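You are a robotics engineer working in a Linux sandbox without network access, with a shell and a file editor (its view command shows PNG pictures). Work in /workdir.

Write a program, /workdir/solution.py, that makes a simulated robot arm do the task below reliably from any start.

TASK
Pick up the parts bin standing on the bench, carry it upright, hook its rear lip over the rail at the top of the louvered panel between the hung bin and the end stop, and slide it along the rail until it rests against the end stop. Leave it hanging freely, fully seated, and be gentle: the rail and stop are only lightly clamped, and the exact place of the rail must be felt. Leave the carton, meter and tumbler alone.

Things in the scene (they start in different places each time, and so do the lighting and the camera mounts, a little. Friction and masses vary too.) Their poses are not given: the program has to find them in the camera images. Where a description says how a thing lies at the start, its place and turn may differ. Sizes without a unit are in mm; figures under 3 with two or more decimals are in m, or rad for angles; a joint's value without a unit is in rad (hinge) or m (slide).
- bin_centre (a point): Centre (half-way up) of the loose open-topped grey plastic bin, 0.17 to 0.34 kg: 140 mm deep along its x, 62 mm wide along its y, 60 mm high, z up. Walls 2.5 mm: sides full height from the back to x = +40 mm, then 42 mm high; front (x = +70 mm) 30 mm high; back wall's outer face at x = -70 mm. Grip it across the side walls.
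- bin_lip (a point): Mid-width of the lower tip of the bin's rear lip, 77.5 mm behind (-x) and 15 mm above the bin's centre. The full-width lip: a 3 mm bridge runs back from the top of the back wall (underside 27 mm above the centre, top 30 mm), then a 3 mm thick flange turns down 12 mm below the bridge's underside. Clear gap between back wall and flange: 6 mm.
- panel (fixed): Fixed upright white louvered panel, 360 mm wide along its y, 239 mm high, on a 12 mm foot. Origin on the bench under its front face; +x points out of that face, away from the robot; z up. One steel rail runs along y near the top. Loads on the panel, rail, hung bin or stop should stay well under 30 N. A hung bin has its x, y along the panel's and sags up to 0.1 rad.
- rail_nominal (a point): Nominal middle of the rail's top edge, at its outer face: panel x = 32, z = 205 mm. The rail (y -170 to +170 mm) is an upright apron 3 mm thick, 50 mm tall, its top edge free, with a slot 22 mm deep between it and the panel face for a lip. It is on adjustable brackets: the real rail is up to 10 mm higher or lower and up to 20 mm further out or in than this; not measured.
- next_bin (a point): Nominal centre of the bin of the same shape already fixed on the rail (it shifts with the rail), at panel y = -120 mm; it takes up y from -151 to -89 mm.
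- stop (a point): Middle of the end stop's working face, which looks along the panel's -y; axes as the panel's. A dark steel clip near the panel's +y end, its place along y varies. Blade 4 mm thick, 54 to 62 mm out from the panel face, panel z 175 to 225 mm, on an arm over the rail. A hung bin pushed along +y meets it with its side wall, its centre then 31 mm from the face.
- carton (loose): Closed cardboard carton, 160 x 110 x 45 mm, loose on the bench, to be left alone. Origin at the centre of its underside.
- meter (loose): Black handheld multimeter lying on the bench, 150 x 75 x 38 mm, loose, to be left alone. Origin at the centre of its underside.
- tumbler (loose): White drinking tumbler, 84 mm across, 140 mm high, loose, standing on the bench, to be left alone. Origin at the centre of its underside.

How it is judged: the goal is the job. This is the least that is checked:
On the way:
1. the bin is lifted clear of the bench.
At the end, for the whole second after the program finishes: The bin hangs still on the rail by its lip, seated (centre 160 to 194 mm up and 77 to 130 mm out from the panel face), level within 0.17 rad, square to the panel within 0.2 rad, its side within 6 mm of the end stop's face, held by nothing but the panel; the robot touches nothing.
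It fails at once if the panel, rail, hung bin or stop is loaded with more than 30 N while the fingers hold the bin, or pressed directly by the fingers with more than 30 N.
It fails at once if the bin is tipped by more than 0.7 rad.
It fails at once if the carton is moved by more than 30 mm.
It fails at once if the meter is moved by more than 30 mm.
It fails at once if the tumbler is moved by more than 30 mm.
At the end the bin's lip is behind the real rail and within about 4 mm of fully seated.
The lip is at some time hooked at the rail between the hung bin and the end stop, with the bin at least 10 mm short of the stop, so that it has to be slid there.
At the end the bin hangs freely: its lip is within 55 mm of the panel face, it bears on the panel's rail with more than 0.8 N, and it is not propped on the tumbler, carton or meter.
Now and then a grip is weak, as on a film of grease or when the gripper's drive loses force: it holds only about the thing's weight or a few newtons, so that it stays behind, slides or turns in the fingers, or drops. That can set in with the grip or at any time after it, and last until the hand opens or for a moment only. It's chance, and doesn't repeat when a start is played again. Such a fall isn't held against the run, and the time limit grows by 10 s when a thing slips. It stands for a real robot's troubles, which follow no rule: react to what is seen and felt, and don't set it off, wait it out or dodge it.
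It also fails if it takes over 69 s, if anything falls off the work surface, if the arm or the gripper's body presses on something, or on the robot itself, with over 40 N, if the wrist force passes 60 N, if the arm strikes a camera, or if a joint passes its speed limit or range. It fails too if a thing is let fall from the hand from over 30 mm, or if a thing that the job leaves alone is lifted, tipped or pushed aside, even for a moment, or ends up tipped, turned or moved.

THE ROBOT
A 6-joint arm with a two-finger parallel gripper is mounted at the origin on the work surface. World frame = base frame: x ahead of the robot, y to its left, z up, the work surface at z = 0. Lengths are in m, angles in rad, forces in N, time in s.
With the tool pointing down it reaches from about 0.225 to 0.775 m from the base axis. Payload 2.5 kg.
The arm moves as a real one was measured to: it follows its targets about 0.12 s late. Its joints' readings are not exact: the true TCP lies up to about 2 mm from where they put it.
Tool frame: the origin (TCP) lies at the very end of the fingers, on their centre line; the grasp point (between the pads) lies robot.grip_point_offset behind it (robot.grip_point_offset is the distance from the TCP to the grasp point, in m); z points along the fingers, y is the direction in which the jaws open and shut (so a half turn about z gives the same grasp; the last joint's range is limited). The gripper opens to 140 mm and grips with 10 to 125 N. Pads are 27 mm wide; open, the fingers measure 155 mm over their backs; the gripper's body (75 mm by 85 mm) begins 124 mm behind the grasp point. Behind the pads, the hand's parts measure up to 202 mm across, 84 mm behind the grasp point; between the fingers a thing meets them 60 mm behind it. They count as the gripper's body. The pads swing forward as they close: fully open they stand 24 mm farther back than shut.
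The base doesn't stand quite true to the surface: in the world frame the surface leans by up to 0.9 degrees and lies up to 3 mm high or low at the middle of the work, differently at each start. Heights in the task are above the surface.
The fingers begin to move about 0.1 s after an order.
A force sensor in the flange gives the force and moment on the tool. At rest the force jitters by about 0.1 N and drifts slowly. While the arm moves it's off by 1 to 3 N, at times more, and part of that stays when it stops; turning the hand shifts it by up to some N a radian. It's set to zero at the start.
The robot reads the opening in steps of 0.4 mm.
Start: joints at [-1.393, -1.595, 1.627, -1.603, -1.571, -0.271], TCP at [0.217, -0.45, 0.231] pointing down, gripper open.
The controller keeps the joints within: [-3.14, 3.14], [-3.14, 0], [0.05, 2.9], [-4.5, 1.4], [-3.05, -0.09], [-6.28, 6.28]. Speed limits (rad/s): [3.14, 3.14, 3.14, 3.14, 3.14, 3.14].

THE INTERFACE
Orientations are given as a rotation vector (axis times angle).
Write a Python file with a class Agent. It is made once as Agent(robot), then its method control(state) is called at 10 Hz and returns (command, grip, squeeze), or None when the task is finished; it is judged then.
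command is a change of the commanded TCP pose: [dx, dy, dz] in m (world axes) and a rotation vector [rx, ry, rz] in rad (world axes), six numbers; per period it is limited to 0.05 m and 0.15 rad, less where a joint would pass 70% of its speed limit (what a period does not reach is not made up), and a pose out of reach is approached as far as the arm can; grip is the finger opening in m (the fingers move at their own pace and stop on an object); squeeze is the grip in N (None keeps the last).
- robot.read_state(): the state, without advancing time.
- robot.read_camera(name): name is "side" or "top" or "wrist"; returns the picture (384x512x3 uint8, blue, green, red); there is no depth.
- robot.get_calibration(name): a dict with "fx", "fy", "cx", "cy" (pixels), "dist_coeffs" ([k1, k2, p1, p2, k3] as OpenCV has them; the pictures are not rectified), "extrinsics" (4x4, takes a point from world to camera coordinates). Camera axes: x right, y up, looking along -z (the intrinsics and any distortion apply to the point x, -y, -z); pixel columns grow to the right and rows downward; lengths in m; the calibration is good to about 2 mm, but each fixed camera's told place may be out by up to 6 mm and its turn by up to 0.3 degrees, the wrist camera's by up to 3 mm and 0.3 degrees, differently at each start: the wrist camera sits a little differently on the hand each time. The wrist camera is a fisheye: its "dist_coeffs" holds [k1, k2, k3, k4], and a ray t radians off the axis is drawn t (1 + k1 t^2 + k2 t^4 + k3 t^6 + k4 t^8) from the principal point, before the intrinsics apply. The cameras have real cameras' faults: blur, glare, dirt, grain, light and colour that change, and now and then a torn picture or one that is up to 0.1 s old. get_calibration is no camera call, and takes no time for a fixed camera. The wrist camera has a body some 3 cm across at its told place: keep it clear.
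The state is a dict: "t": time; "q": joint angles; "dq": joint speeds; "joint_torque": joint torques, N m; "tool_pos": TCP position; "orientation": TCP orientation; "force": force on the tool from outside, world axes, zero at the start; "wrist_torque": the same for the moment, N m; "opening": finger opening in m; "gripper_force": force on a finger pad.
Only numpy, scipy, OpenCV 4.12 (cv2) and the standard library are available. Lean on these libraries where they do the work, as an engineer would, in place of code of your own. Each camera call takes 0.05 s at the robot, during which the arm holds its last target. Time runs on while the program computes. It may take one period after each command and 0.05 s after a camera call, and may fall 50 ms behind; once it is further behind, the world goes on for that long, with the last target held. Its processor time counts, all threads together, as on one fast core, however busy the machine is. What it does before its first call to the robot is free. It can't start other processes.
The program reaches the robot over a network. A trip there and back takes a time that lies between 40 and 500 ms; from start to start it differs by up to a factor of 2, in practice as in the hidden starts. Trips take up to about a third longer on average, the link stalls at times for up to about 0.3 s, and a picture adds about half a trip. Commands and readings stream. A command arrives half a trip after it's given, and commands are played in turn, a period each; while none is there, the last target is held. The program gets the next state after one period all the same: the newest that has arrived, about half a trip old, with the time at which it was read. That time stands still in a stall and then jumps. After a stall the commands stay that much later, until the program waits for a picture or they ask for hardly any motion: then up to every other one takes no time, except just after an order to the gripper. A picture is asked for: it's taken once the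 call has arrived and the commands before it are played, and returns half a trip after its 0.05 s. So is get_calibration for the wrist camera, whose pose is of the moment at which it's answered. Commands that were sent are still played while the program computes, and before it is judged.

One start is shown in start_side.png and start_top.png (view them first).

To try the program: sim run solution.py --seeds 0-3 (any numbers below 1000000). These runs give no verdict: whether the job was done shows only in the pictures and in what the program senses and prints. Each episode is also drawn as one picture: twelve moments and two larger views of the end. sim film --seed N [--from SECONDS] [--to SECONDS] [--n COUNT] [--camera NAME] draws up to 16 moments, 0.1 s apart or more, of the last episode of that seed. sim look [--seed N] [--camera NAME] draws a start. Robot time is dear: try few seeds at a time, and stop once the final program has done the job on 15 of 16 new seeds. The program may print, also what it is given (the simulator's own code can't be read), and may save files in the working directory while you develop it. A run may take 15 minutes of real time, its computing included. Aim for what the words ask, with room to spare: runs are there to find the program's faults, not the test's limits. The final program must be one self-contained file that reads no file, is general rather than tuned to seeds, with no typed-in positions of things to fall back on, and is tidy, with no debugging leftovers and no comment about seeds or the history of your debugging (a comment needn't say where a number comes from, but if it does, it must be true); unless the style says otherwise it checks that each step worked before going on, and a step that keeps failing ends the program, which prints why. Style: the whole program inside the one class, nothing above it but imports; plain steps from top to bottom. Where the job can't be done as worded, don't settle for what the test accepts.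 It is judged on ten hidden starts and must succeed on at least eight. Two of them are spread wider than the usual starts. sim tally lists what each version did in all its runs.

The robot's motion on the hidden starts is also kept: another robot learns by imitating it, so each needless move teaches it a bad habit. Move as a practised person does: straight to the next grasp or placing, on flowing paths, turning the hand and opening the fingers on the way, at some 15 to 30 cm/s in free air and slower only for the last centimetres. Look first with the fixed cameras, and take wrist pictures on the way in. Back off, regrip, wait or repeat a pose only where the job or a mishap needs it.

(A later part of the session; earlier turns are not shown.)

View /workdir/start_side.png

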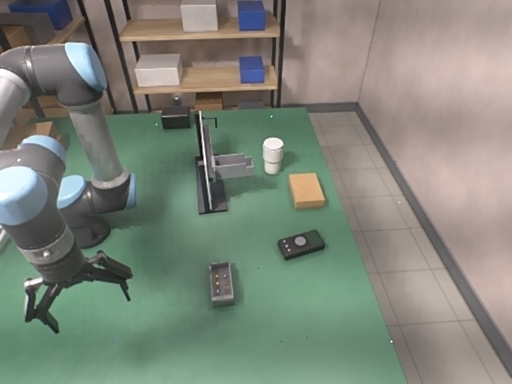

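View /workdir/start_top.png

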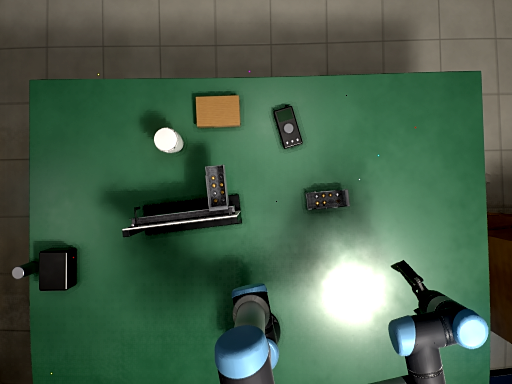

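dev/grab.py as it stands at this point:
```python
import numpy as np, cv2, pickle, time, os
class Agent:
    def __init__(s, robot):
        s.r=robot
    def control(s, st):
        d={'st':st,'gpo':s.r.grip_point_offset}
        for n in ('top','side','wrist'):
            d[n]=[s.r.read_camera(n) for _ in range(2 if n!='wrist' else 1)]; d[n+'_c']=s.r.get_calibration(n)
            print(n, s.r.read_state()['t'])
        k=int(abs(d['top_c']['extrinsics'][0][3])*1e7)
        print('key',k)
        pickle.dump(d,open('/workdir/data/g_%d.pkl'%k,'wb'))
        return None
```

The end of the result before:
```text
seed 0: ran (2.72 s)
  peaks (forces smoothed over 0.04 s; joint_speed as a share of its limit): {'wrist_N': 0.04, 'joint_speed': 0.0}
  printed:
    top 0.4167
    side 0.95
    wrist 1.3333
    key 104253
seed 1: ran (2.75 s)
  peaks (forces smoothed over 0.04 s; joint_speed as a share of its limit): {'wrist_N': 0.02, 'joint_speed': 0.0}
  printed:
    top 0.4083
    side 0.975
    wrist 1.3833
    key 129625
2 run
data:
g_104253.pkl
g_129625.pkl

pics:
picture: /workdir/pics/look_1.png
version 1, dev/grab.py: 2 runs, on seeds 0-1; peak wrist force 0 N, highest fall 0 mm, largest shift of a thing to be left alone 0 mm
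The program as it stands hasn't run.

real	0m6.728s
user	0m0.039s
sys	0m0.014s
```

```bash
cd /workdir; cat > dev/v.py <<'E'
import pickle,glob,cv2,numpy as np
np.set_printoptions(precision=4,suppress=True)
for f in sorted(glob.glob('data/g_*.pkl')):
    d=pickle.load(open(f,'rb'))
    print(d['st'],d['gpo'])
    for n in ('top','side','wrist'):
        print(n,d[n+'_c']); print(np.linalg.inv(d[n+'_c']['extrinsics']))
d=pickle.load(open('data/g_104253.pkl','rb'))
for n in ('top','side','wrist'): cv2.imwrite('pics/%s.png'%n,cv2.resize(d[n][0],None,fx=3,fy=3,interpolation=cv2.INTER_CUBIC))
E
python3 dev/v.py; ls pics
```

View /workdir/pics/top.png

View /workdir/pics/side.png

View /workdir/pics/wrist.png

```text
{'t': 0.0, 'q': array([-1.3933, -1.5945,  1.6272, -1.6035, -1.5708, -0.2713]), 'dq': array([ 0.0007, -0.0007, -0.0023, -0.002 , -0.0014,  0.0002]), 'joint_torque': array([ -0.1049, -22.1538, -23.7114,  -2.7155,  -0.02  ,   0.0252]), 'tool_pos': array([ 0.2169, -0.4505,  0.2312]), 'orientation': array([-2.6601,  1.6714,  0.    ]), 'force': array([0., 0., 0.]), 'wrist_torque': array([-0.    , -0.0004,  0.0002]), 'gripper_force': 0.0, 'opening': 0.139875} 0.0188
top {'fx': 382.64000000000004, 'fy': 382.64000000000004, 'cx': 258.7, 'cy': 170.06, 'dist_coeffs': array([ 0.16, -0.22,  0.  ,  0.  ,  0.  ]), 'extrinsics': array([[-0.0074, -1.    , -0.0067, -0.0104],
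       [ 0.9978, -0.0078,  0.0657, -0.6124],
       [-0.0658, -0.0062,  0.9978, -1.42  ],
       [ 0.    ,  0.    ,  0.    ,  1.    ]])}
[[-0.0074  0.9978 -0.0658  0.5176]
 [-1.     -0.0078 -0.0062 -0.024 ]
 [-0.0067  0.0657  0.9978  1.4571]
 [ 0.      0.      0.      1.    ]]
side {'fx': 338.62399999999997, 'fy': 338.62399999999997, 'cx': 255.5, 'cy': 191.5, 'dist_coeffs': array([-0.05,  0.06,  0.  ,  0.  ,  0.  ]), 'extrinsics': array([[ 0.9976, -0.0697,  0.0048, -0.6054],
       [ 0.0447,  0.6892,  0.7232, -0.1184],
       [-0.0537, -0.7212,  0.6906, -1.2118],
       [ 0.    ,  0.    ,  0.    ,  1.    ]])}
[[ 0.9976  0.0447 -0.0537  0.5441]
 [-0.0697  0.6892 -0.7212 -0.8345]
 [ 0.0048  0.7232  0.6906  0.9254]
 [ 0.      0.      0.      1.    ]]
wrist {'fx': 239.18080000000003, 'fy': 239.2576, 'cx': 255.8488, 'cy': 185.8936, 'dist_coeffs': array([-0.0225, -0.0009,  0.0005, -0.0008]), 'extrinsics': array([[-0.9006, -0.4347,  0.0007, -0.0174],
       [ 0.4226, -0.8759, -0.233 , -0.4566],
       [ 0.1019, -0.2095,  0.9725, -0.5766],
       [ 0.    ,  0.    ,  0.    ,  1.    ]])}
[[-0.9006  0.4226  0.1019  0.2361]
 [-0.4347 -0.8759 -0.2095 -0.5283]
 [ 0.0007 -0.233   0.9725  0.4544]
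 [ 0.      0.      0.      1.    ]]
{'t': 0.0, 'q': array([-1.3933, -1.5945,  1.6272, -1.6035, -1.5708, -0.2713]), 'dq': array([-0.0007,  0.0004, -0.0025, -0.0001,  0.0029,  0.0024]), 'joint_torque': array([  0.3302, -22.5314, -23.6609,  -2.6929,   0.0753,   0.0585]), 'tool_pos': array([ 0.217 , -0.4505,  0.2312]), 'orientation': array([ 2.6601, -1.6714, -0.    ]), 'force': array([0., 0., 0.]), 'wrist_torque': array([0.0045, 0.003 , 0.0017]), 'gripper_force': 0.0, 'opening': 0.139875} 0.0188
top {'fx': 382.64000000000004, 'fy': 382.64000000000004, 'cx': 258.7, 'cy': 170.06, 'dist_coeffs': array([ 0.16, -0.22,  0.  ,  0.  ,  0.  ]), 'extrinsics': array([[-0.0202, -0.9998, -0.0017,  0.013 ],
       [ 0.9979, -0.0202,  0.0621, -0.6086],
       [-0.0621, -0.0004,  0.9981, -1.4415],
       [ 0.    ,  0.    ,  0.    ,  1.    ]])}
[[-0.0202  0.9979 -0.0621  0.518 ]
 [-0.9998 -0.0202 -0.0004 -0.    ]
 [-0.0017  0.0621  0.9981  1.4765]
 [ 0.      0.      0.      1.    ]]
side {'fx': 338.62399999999997, 'fy': 338.62399999999997, 'cx': 255.5, 'cy': 191.5, 'dist_coeffs': array([-0.05,  0.06,  0.  ,  0.  ,  0.  ]), 'extrinsics': array([[ 0.995 , -0.0942, -0.0329, -0.5979],
       [ 0.0898,  0.7013,  0.7072, -0.149 ],
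       [-0.0436, -0.7066,  0.7063, -1.2169],
       [ 0.    ,  0.    ,  0.    ,  1.    ]])}
[[ 0.995   0.0898 -0.0436  0.5552]
 [-0.0942  0.7013 -0.7066 -0.8117]
 [-0.0329  0.7072  0.7063  0.9452]
 [ 0.      0.      0.      1.    ]]
wrist {'fx': 239.18080000000003, 'fy': 239.2576, 'cx': 255.8488, 'cy': 185.8936, 'dist_coeffs': array([-0.0225, -0.0009,  0.0005, -0.0008]), 'extrinsics': array([[-0.9006, -0.4347,  0.0007, -0.0174],
       [ 0.4226, -0.8759, -0.233 , -0.4566],
       [ 0.1019, -0.2095,  0.9725, -0.5766],
       [ 0.    ,  0.    ,  0.    ,  1.    ]])}
[[-0.9006  0.4226  0.1019  0.2361]
 [-0.4347 -0.8759 -0.2095 -0.5283]
 [ 0.0007 -0.233   0.9725  0.4544]
 [ 0.      0.      0.      1.    ]]
look_1.png
side.png
top.png
wrist.png
```

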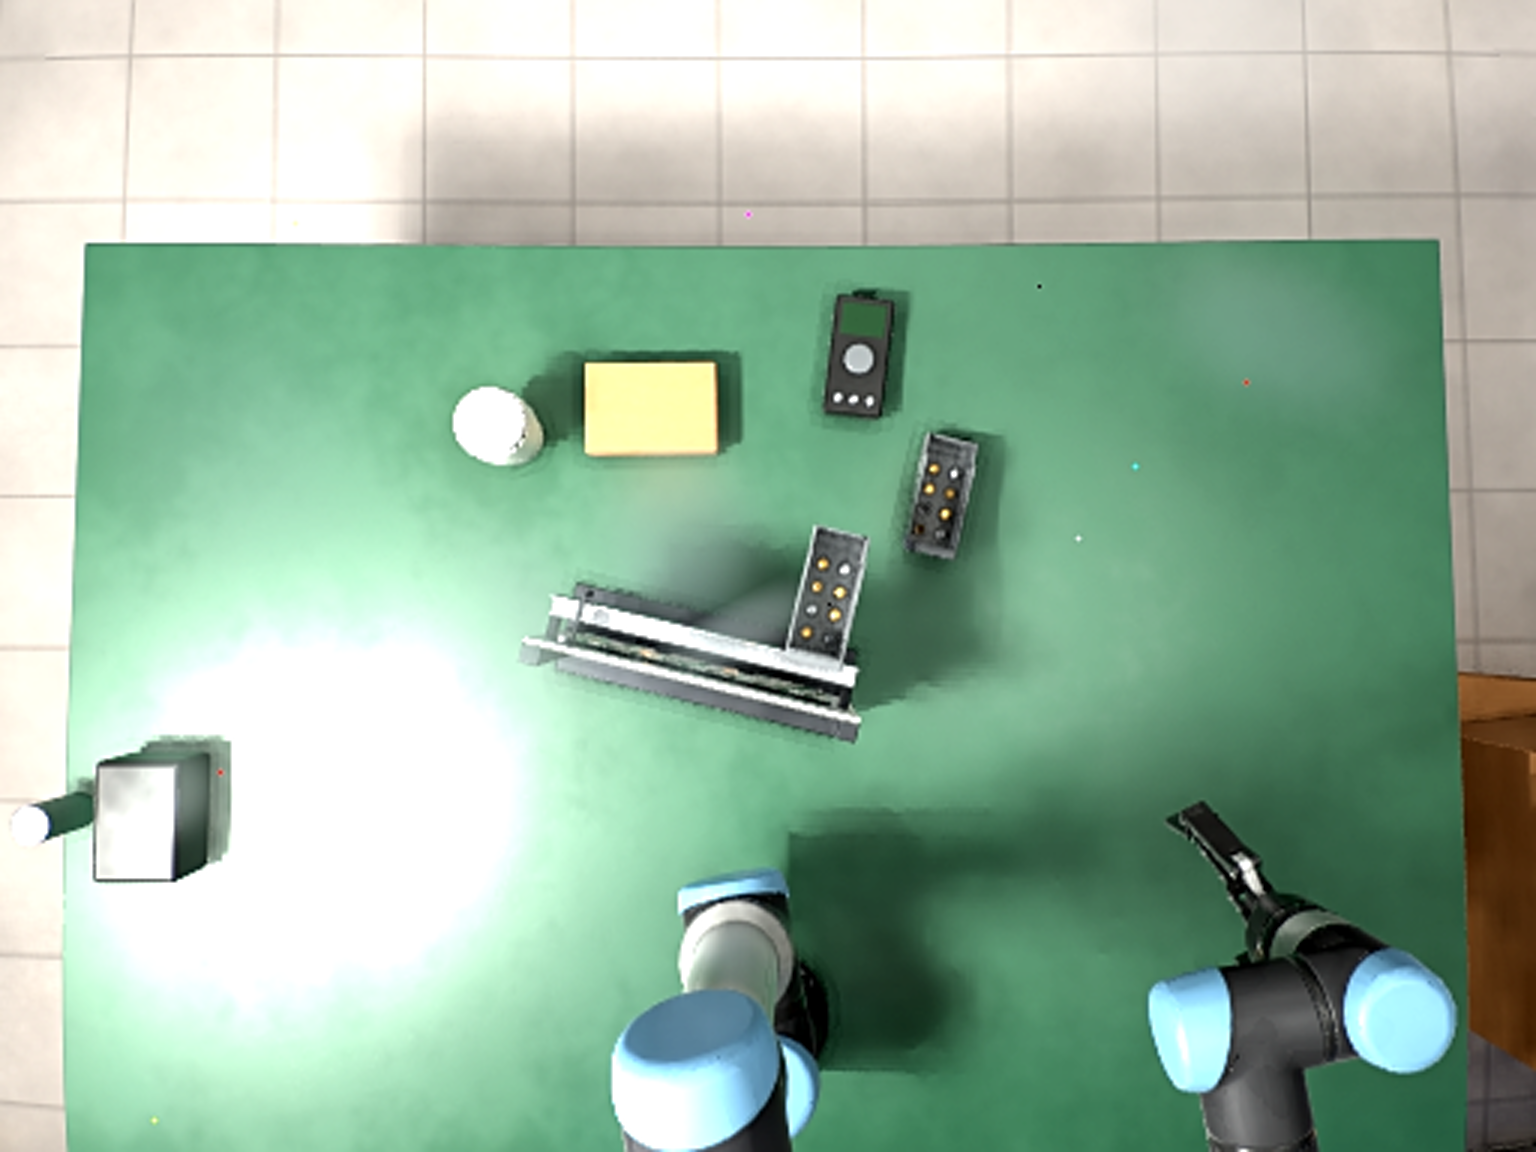

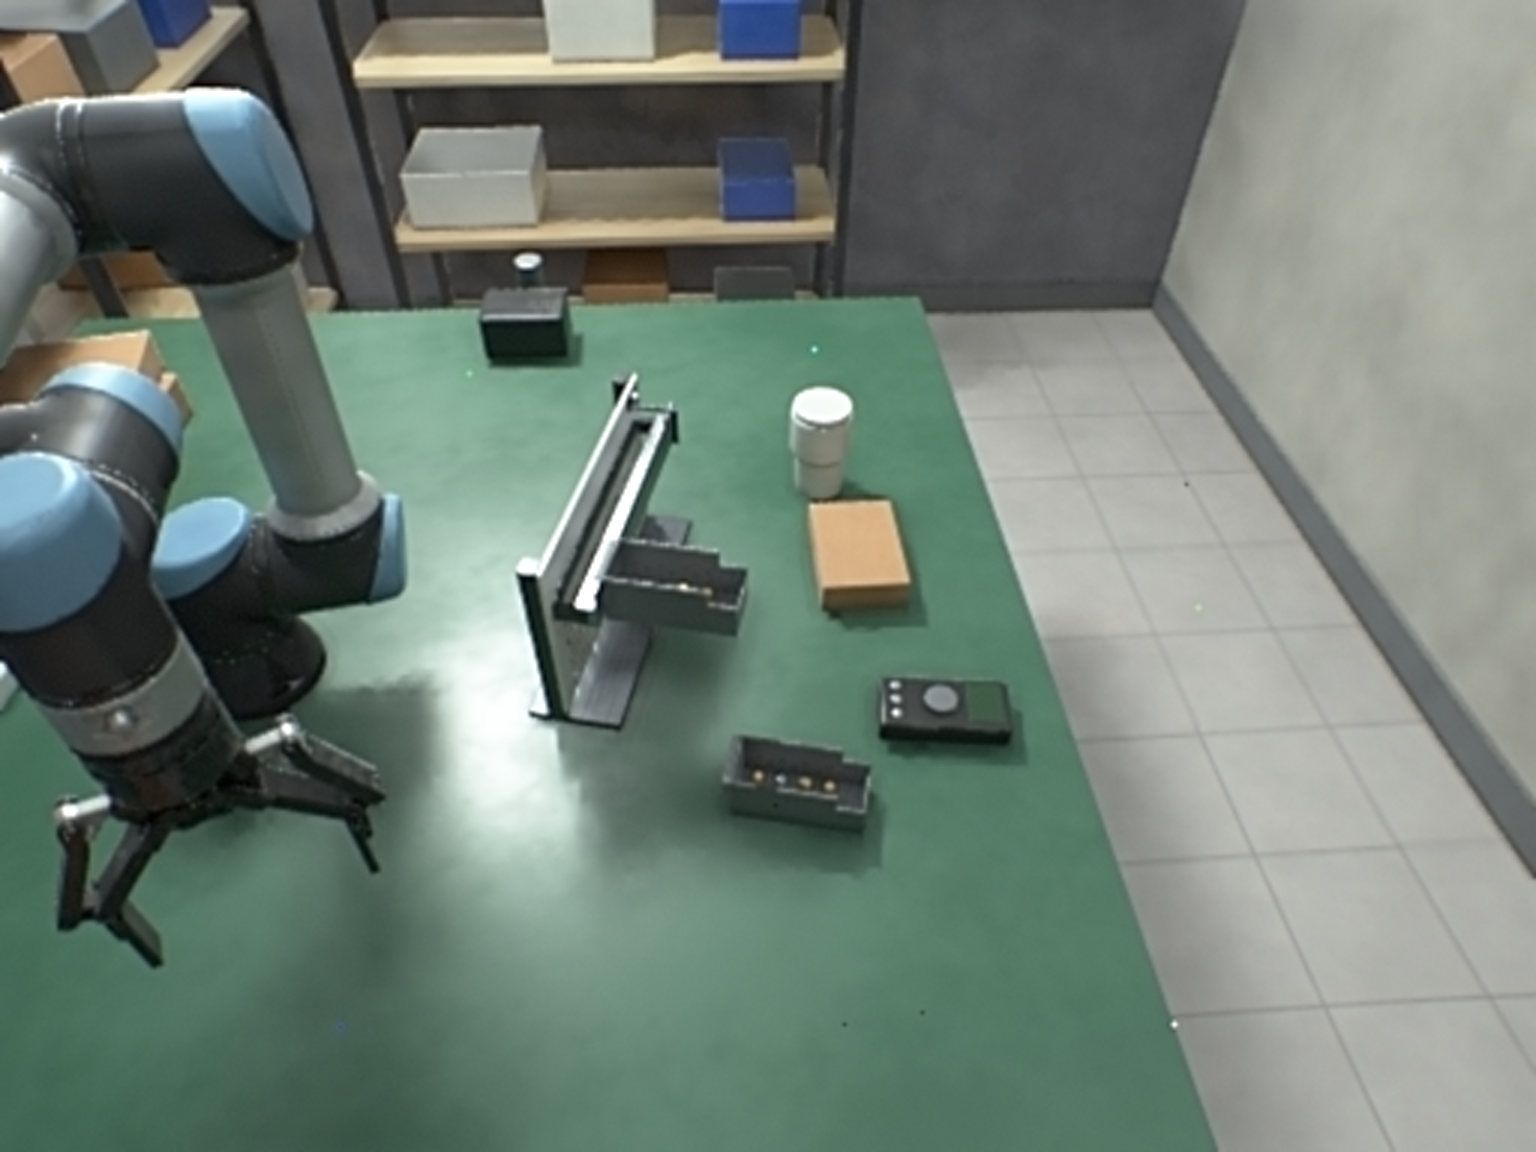

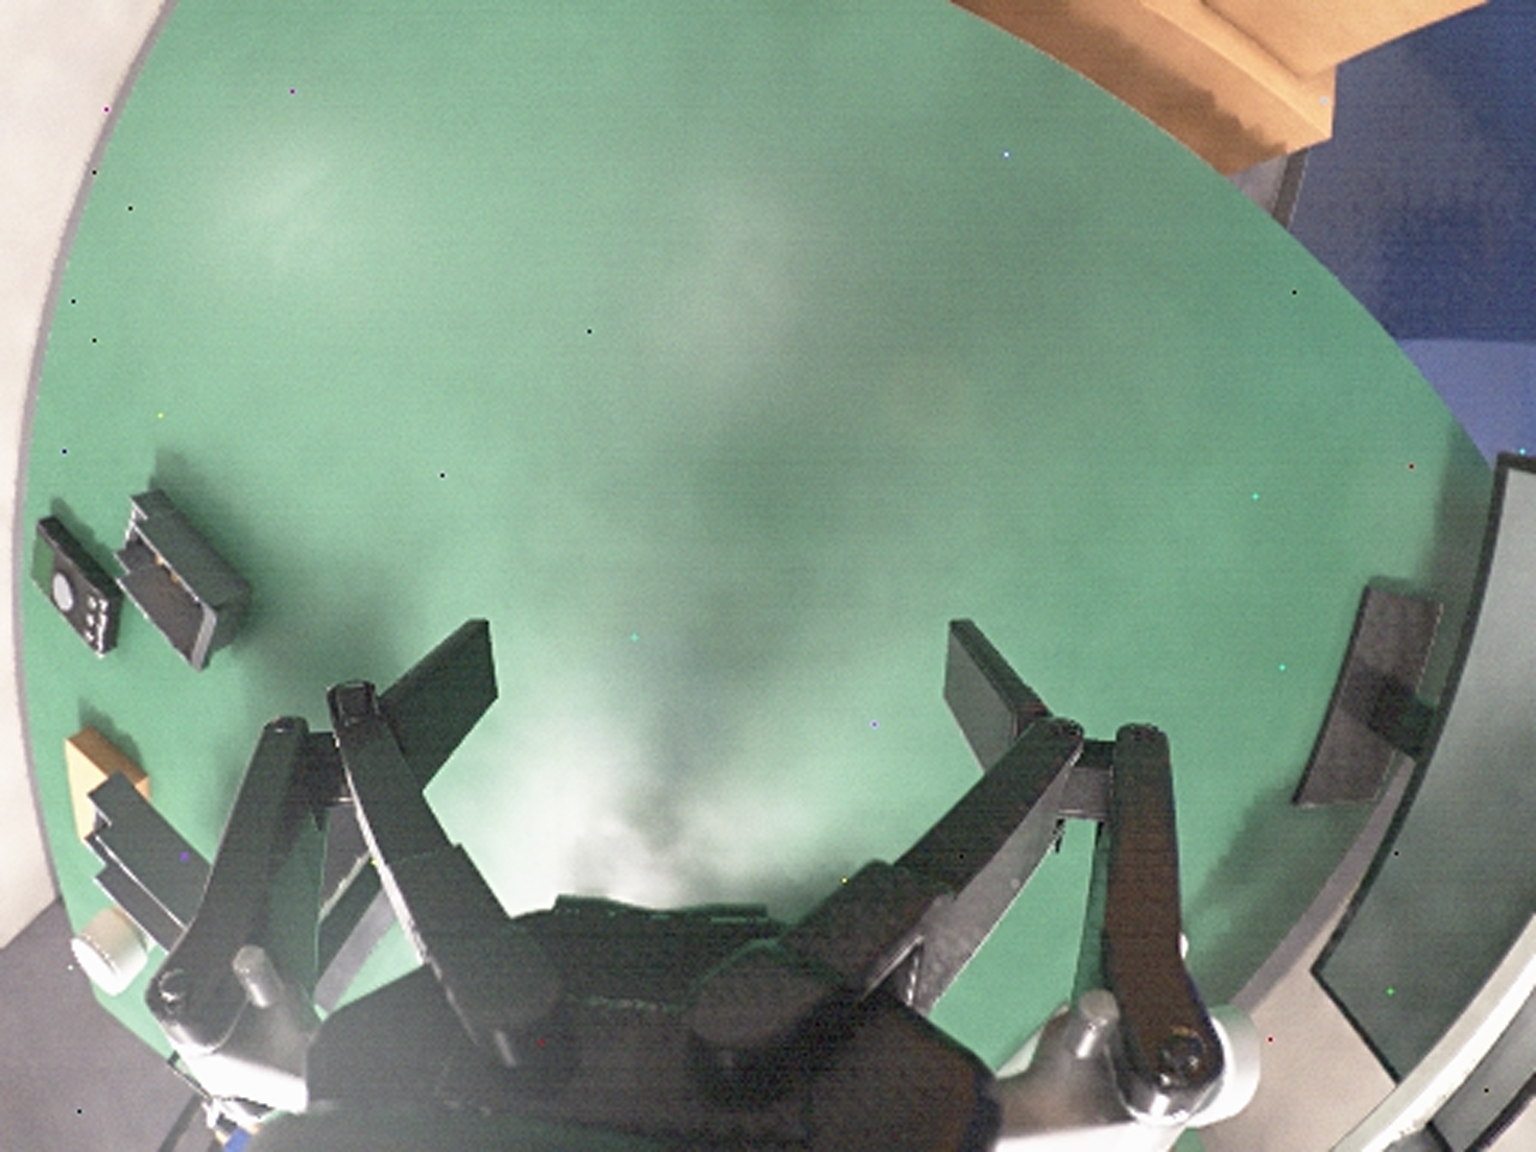

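```bash
cd /workdir; mv data/g_104253.pkl data/s0.pkl; mv data/g_129625.pkl data/s1.pkl
sim run dev/grab.py --seeds 2-29 > /tmp/o.txt; python3 - <<'E'
import re,os
for l in open('/tmp/o.txt'):
    m=re.match(r'seed (\d+)',l)
    if m: s=m[1]; print(l.strip())
    m=re.search(r'key (\d+)',l)
    if m: os.rename('data/g_%s.pkl'%m[1],'data/s%s.pkl'%s)
import pickle,cv2,numpy as np
D=[pickle.load(open('data/s%d.pkl'%i,'rb')) for i in range(30)]
for n,sl in (('top',np.s_[60:320,90:440]),('side',np.s_[80:340,80:430])):
    cv2.imwrite('pics/all_%s.png'%n,np.vstack([np.hstack([cv2.putText(D[r*5+c][n][0][sl].copy(),str(r*5+c),(5,20),0,.7,(0,0,255),2) for c in range(5)]) for r in range(6)]))
E
```

View /workdir/pics/all_top.png

View /workdir/pics/all_side.png

```text
seed 2: ran (2.93 s)
seed 3: ran (2.47 s)
seed 4: ran (2.85 s)
seed 5: ran (3.07 s)
seed 6: ran (3.27 s)
seed 7: ran (2.88 s)
seed 8: ran (3.17 s)
seed 9: ran (2.65 s)
seed 10: ran (3.25 s)
seed 11: ran (2.77 s)
seed 12: ran (2.76 s)
seed 13: ran (3.03 s)
seed 14: ran (2.72 s)
seed 15: ran (2.63 s)
seed 16: ran (3.28 s)
seed 17: ran (3.11 s)
seed 18: ran (2.77 s)
seed 19: ran (2.93 s)
seed 20: ran (3.09 s)
seed 21: ran (3.29 s)
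seed 22: ran (2.97 s)
seed 23: ran (2.48 s)
seed 24: ran (2.73 s)
seed 25: ran (3.13 s)
seed 26: ran (2.79 s)
seed 27: ran (2.62 s)
seed 28: ran (2.8 s)
seed 29: ran (3.2 s)
```

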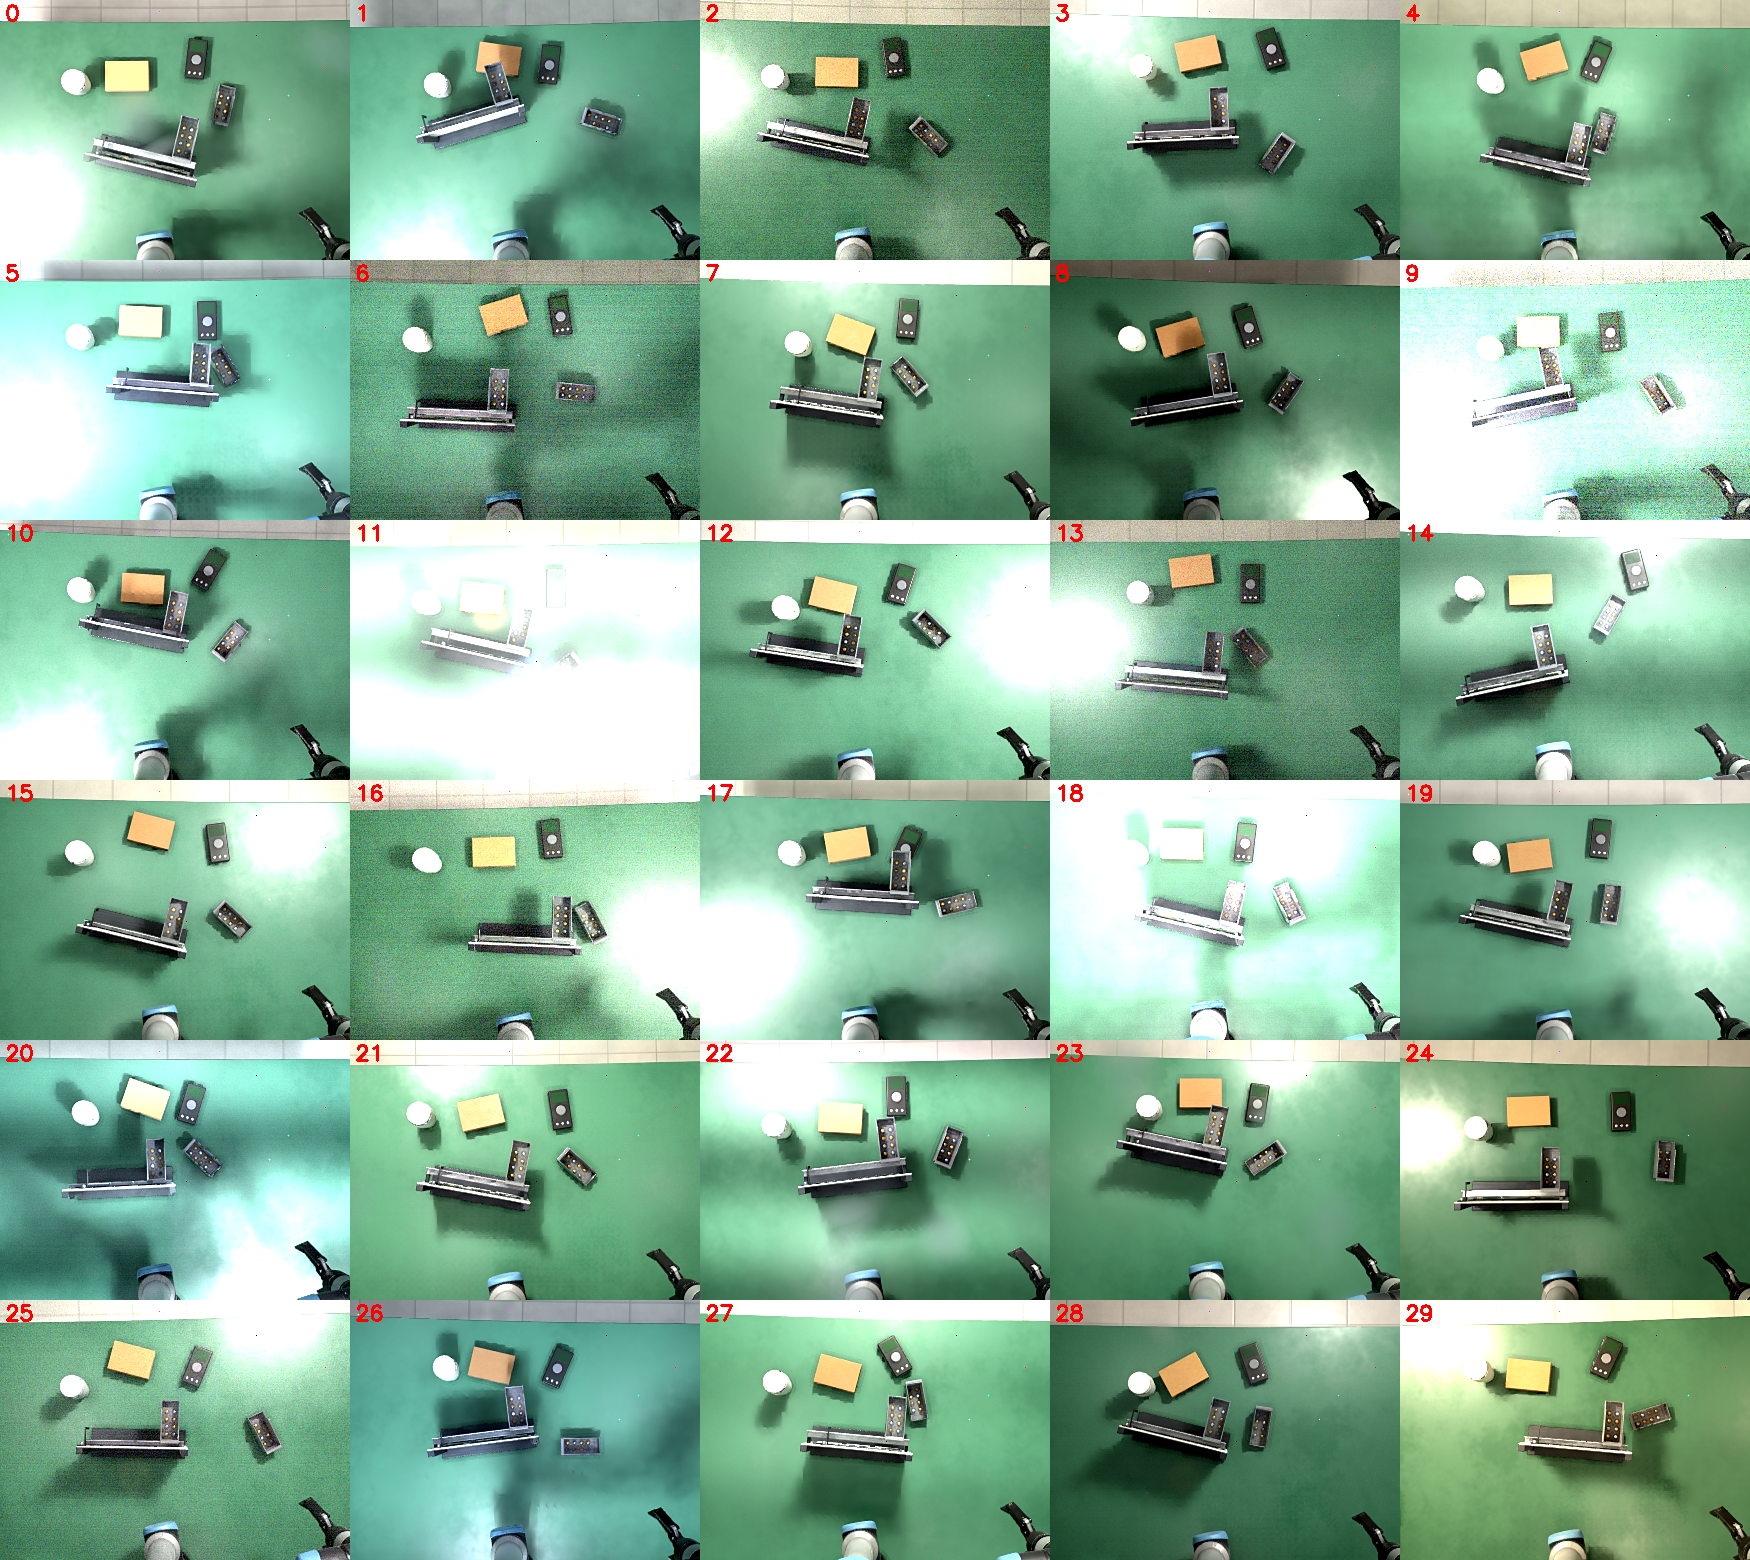

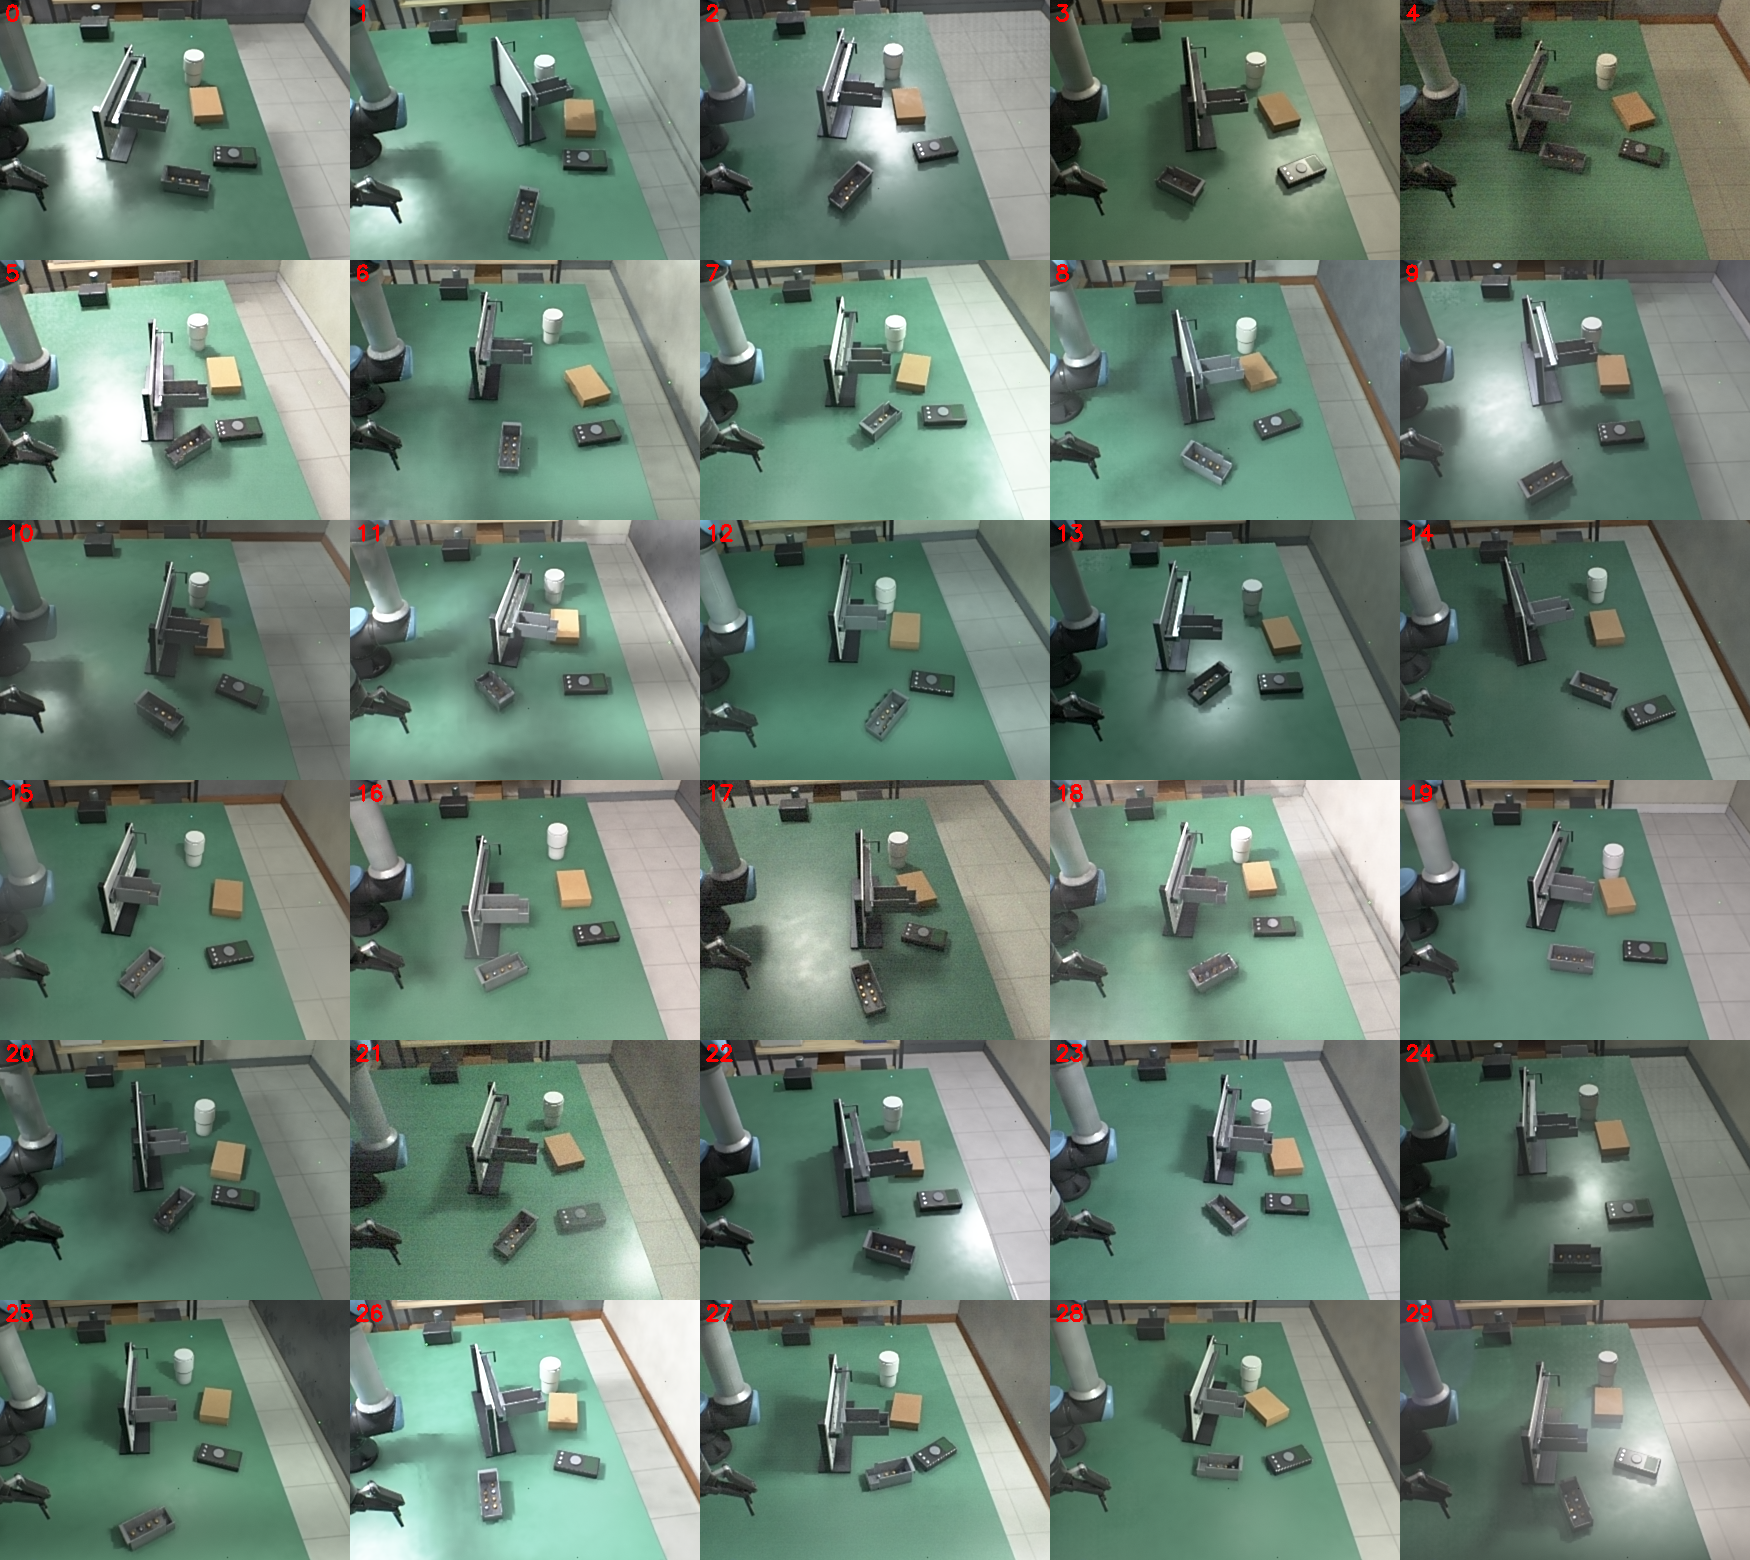

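```bash
cd /workdir; cat > dev/survey.py <<'E'
import numpy as np, cv2, pickle
from scipy.spatial.transform import Rotation as Ro
class Agent:
    def __init__(s, robot):
        s.r=robot; s.g=s.run(); s.out=[]
    def control(s, st):
        s.st=st
        return next(s.g,None)
    def go(s,p,yaw,tilt=0,T=2):
        R=Ro.from_euler('ZYX',[yaw,tilt,np.pi]); n=int(T*10)
        u=np.linspace(0,1,n+1); w=np.diff(u*u*(3-2*u)); d=np.r_[p-s.p,(R*s.R.inv()).as_rotvec()]
        for k in w: yield d*k,0.1,None
        s.p=p; s.R=R
        for k in range(5): yield d*0,0.1,None
        s.out.append((s.r.read_camera('wrist'),s.r.get_calibration('wrist'),s.r.read_state()))
        print(s.out[-1][2]['tool_pos']-p, s.st['force'])
    def run(s):
        s.p=s.st['tool_pos']; s.R=Ro.from_rotvec(s.st['orientation'])
        P=lambda *a: np.array([.42,.075,0])+Ro.from_euler('z',-.235).apply(a)
        Y=np.pi-.235
        yield from s.go(np.array([.62,-.22,.11]),Y,T=3)
        yield from s.go(P(.1,-.28,.29),Y)
        yield from s.go(P(.16,.07,.29),Y)
        yield from s.go(P(.16,.07,.21),Y,T=1)
        yield from s.go(P(.12,.07,.19),Y,T=1)
        yield from s.go(P(.16,.07,.3),Y+1,T=1.5)
        yield from s.go(P(.17,.04,.28),-.235,tilt=.4,T=3)
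        pickle.dump(s.out,open('/workdir/data/survey.pkl','wb'))
E
sim run dev/survey.py --seeds 0; python3 - <<'E'
import pickle,cv2,numpy as np
o=pickle.load(open('data/survey.pkl','rb'))
I=[cv2.resize(o[i][0],None,fx=2,fy=2,interpolation=cv2.INTER_CUBIC) for i in (0,1,2,3,4,6)]
cv2.imwrite('pics/a.png',np.vstack([np.hstack(I[:2]),np.hstack(I[2:4])]));cv2.imwrite('pics/b.png',np.hstack(I[4:]))
E
```

View /workdir/pics/a.png

View /workdir/pics/b.png

```text
seed 0: ran (21.27 s)
  peaks (forces smoothed over 0.04 s; joint_speed as a share of its limit): {'wrist_N': 0.66, 'joint_speed': 0.5}
  printed:
    [ 1.98040562e-05 -1.02479064e-05  1.90430325e-05] [ 1.95784871 -9.27605795 -0.04427705]
    [ 4.69973001e-06 -2.02565220e-05  3.54370471e-06] [ 2.73469729 -8.84471458 -0.86351203]
    [4.75075172e-06 2.93926477e-07 1.69951020e-05] [ 2.05582246 -9.5653372  -0.21672553]
    [5.77279324e-06 8.50724420e-06 1.05991314e-05] [ 2.22093562 -9.02588825 -0.51939083]
    [6.43461417e-06 6.43486172e-06 1.73812590e-05] [ 2.94432917 -9.36723049  0.24716985]
    [ 4.52153835e-06 -1.38592193e-06 -7.20959247e-07] [ 3.68902735 -4.80411163 -0.59695737]
    [1.78084424e-05 5.63926231e-07 3.07387650e-06] [-4.65716103 -0.40539267  1.61868912]
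seed 0 drawn, picture: /workdir/pics/film_31_0.png
1 run
```

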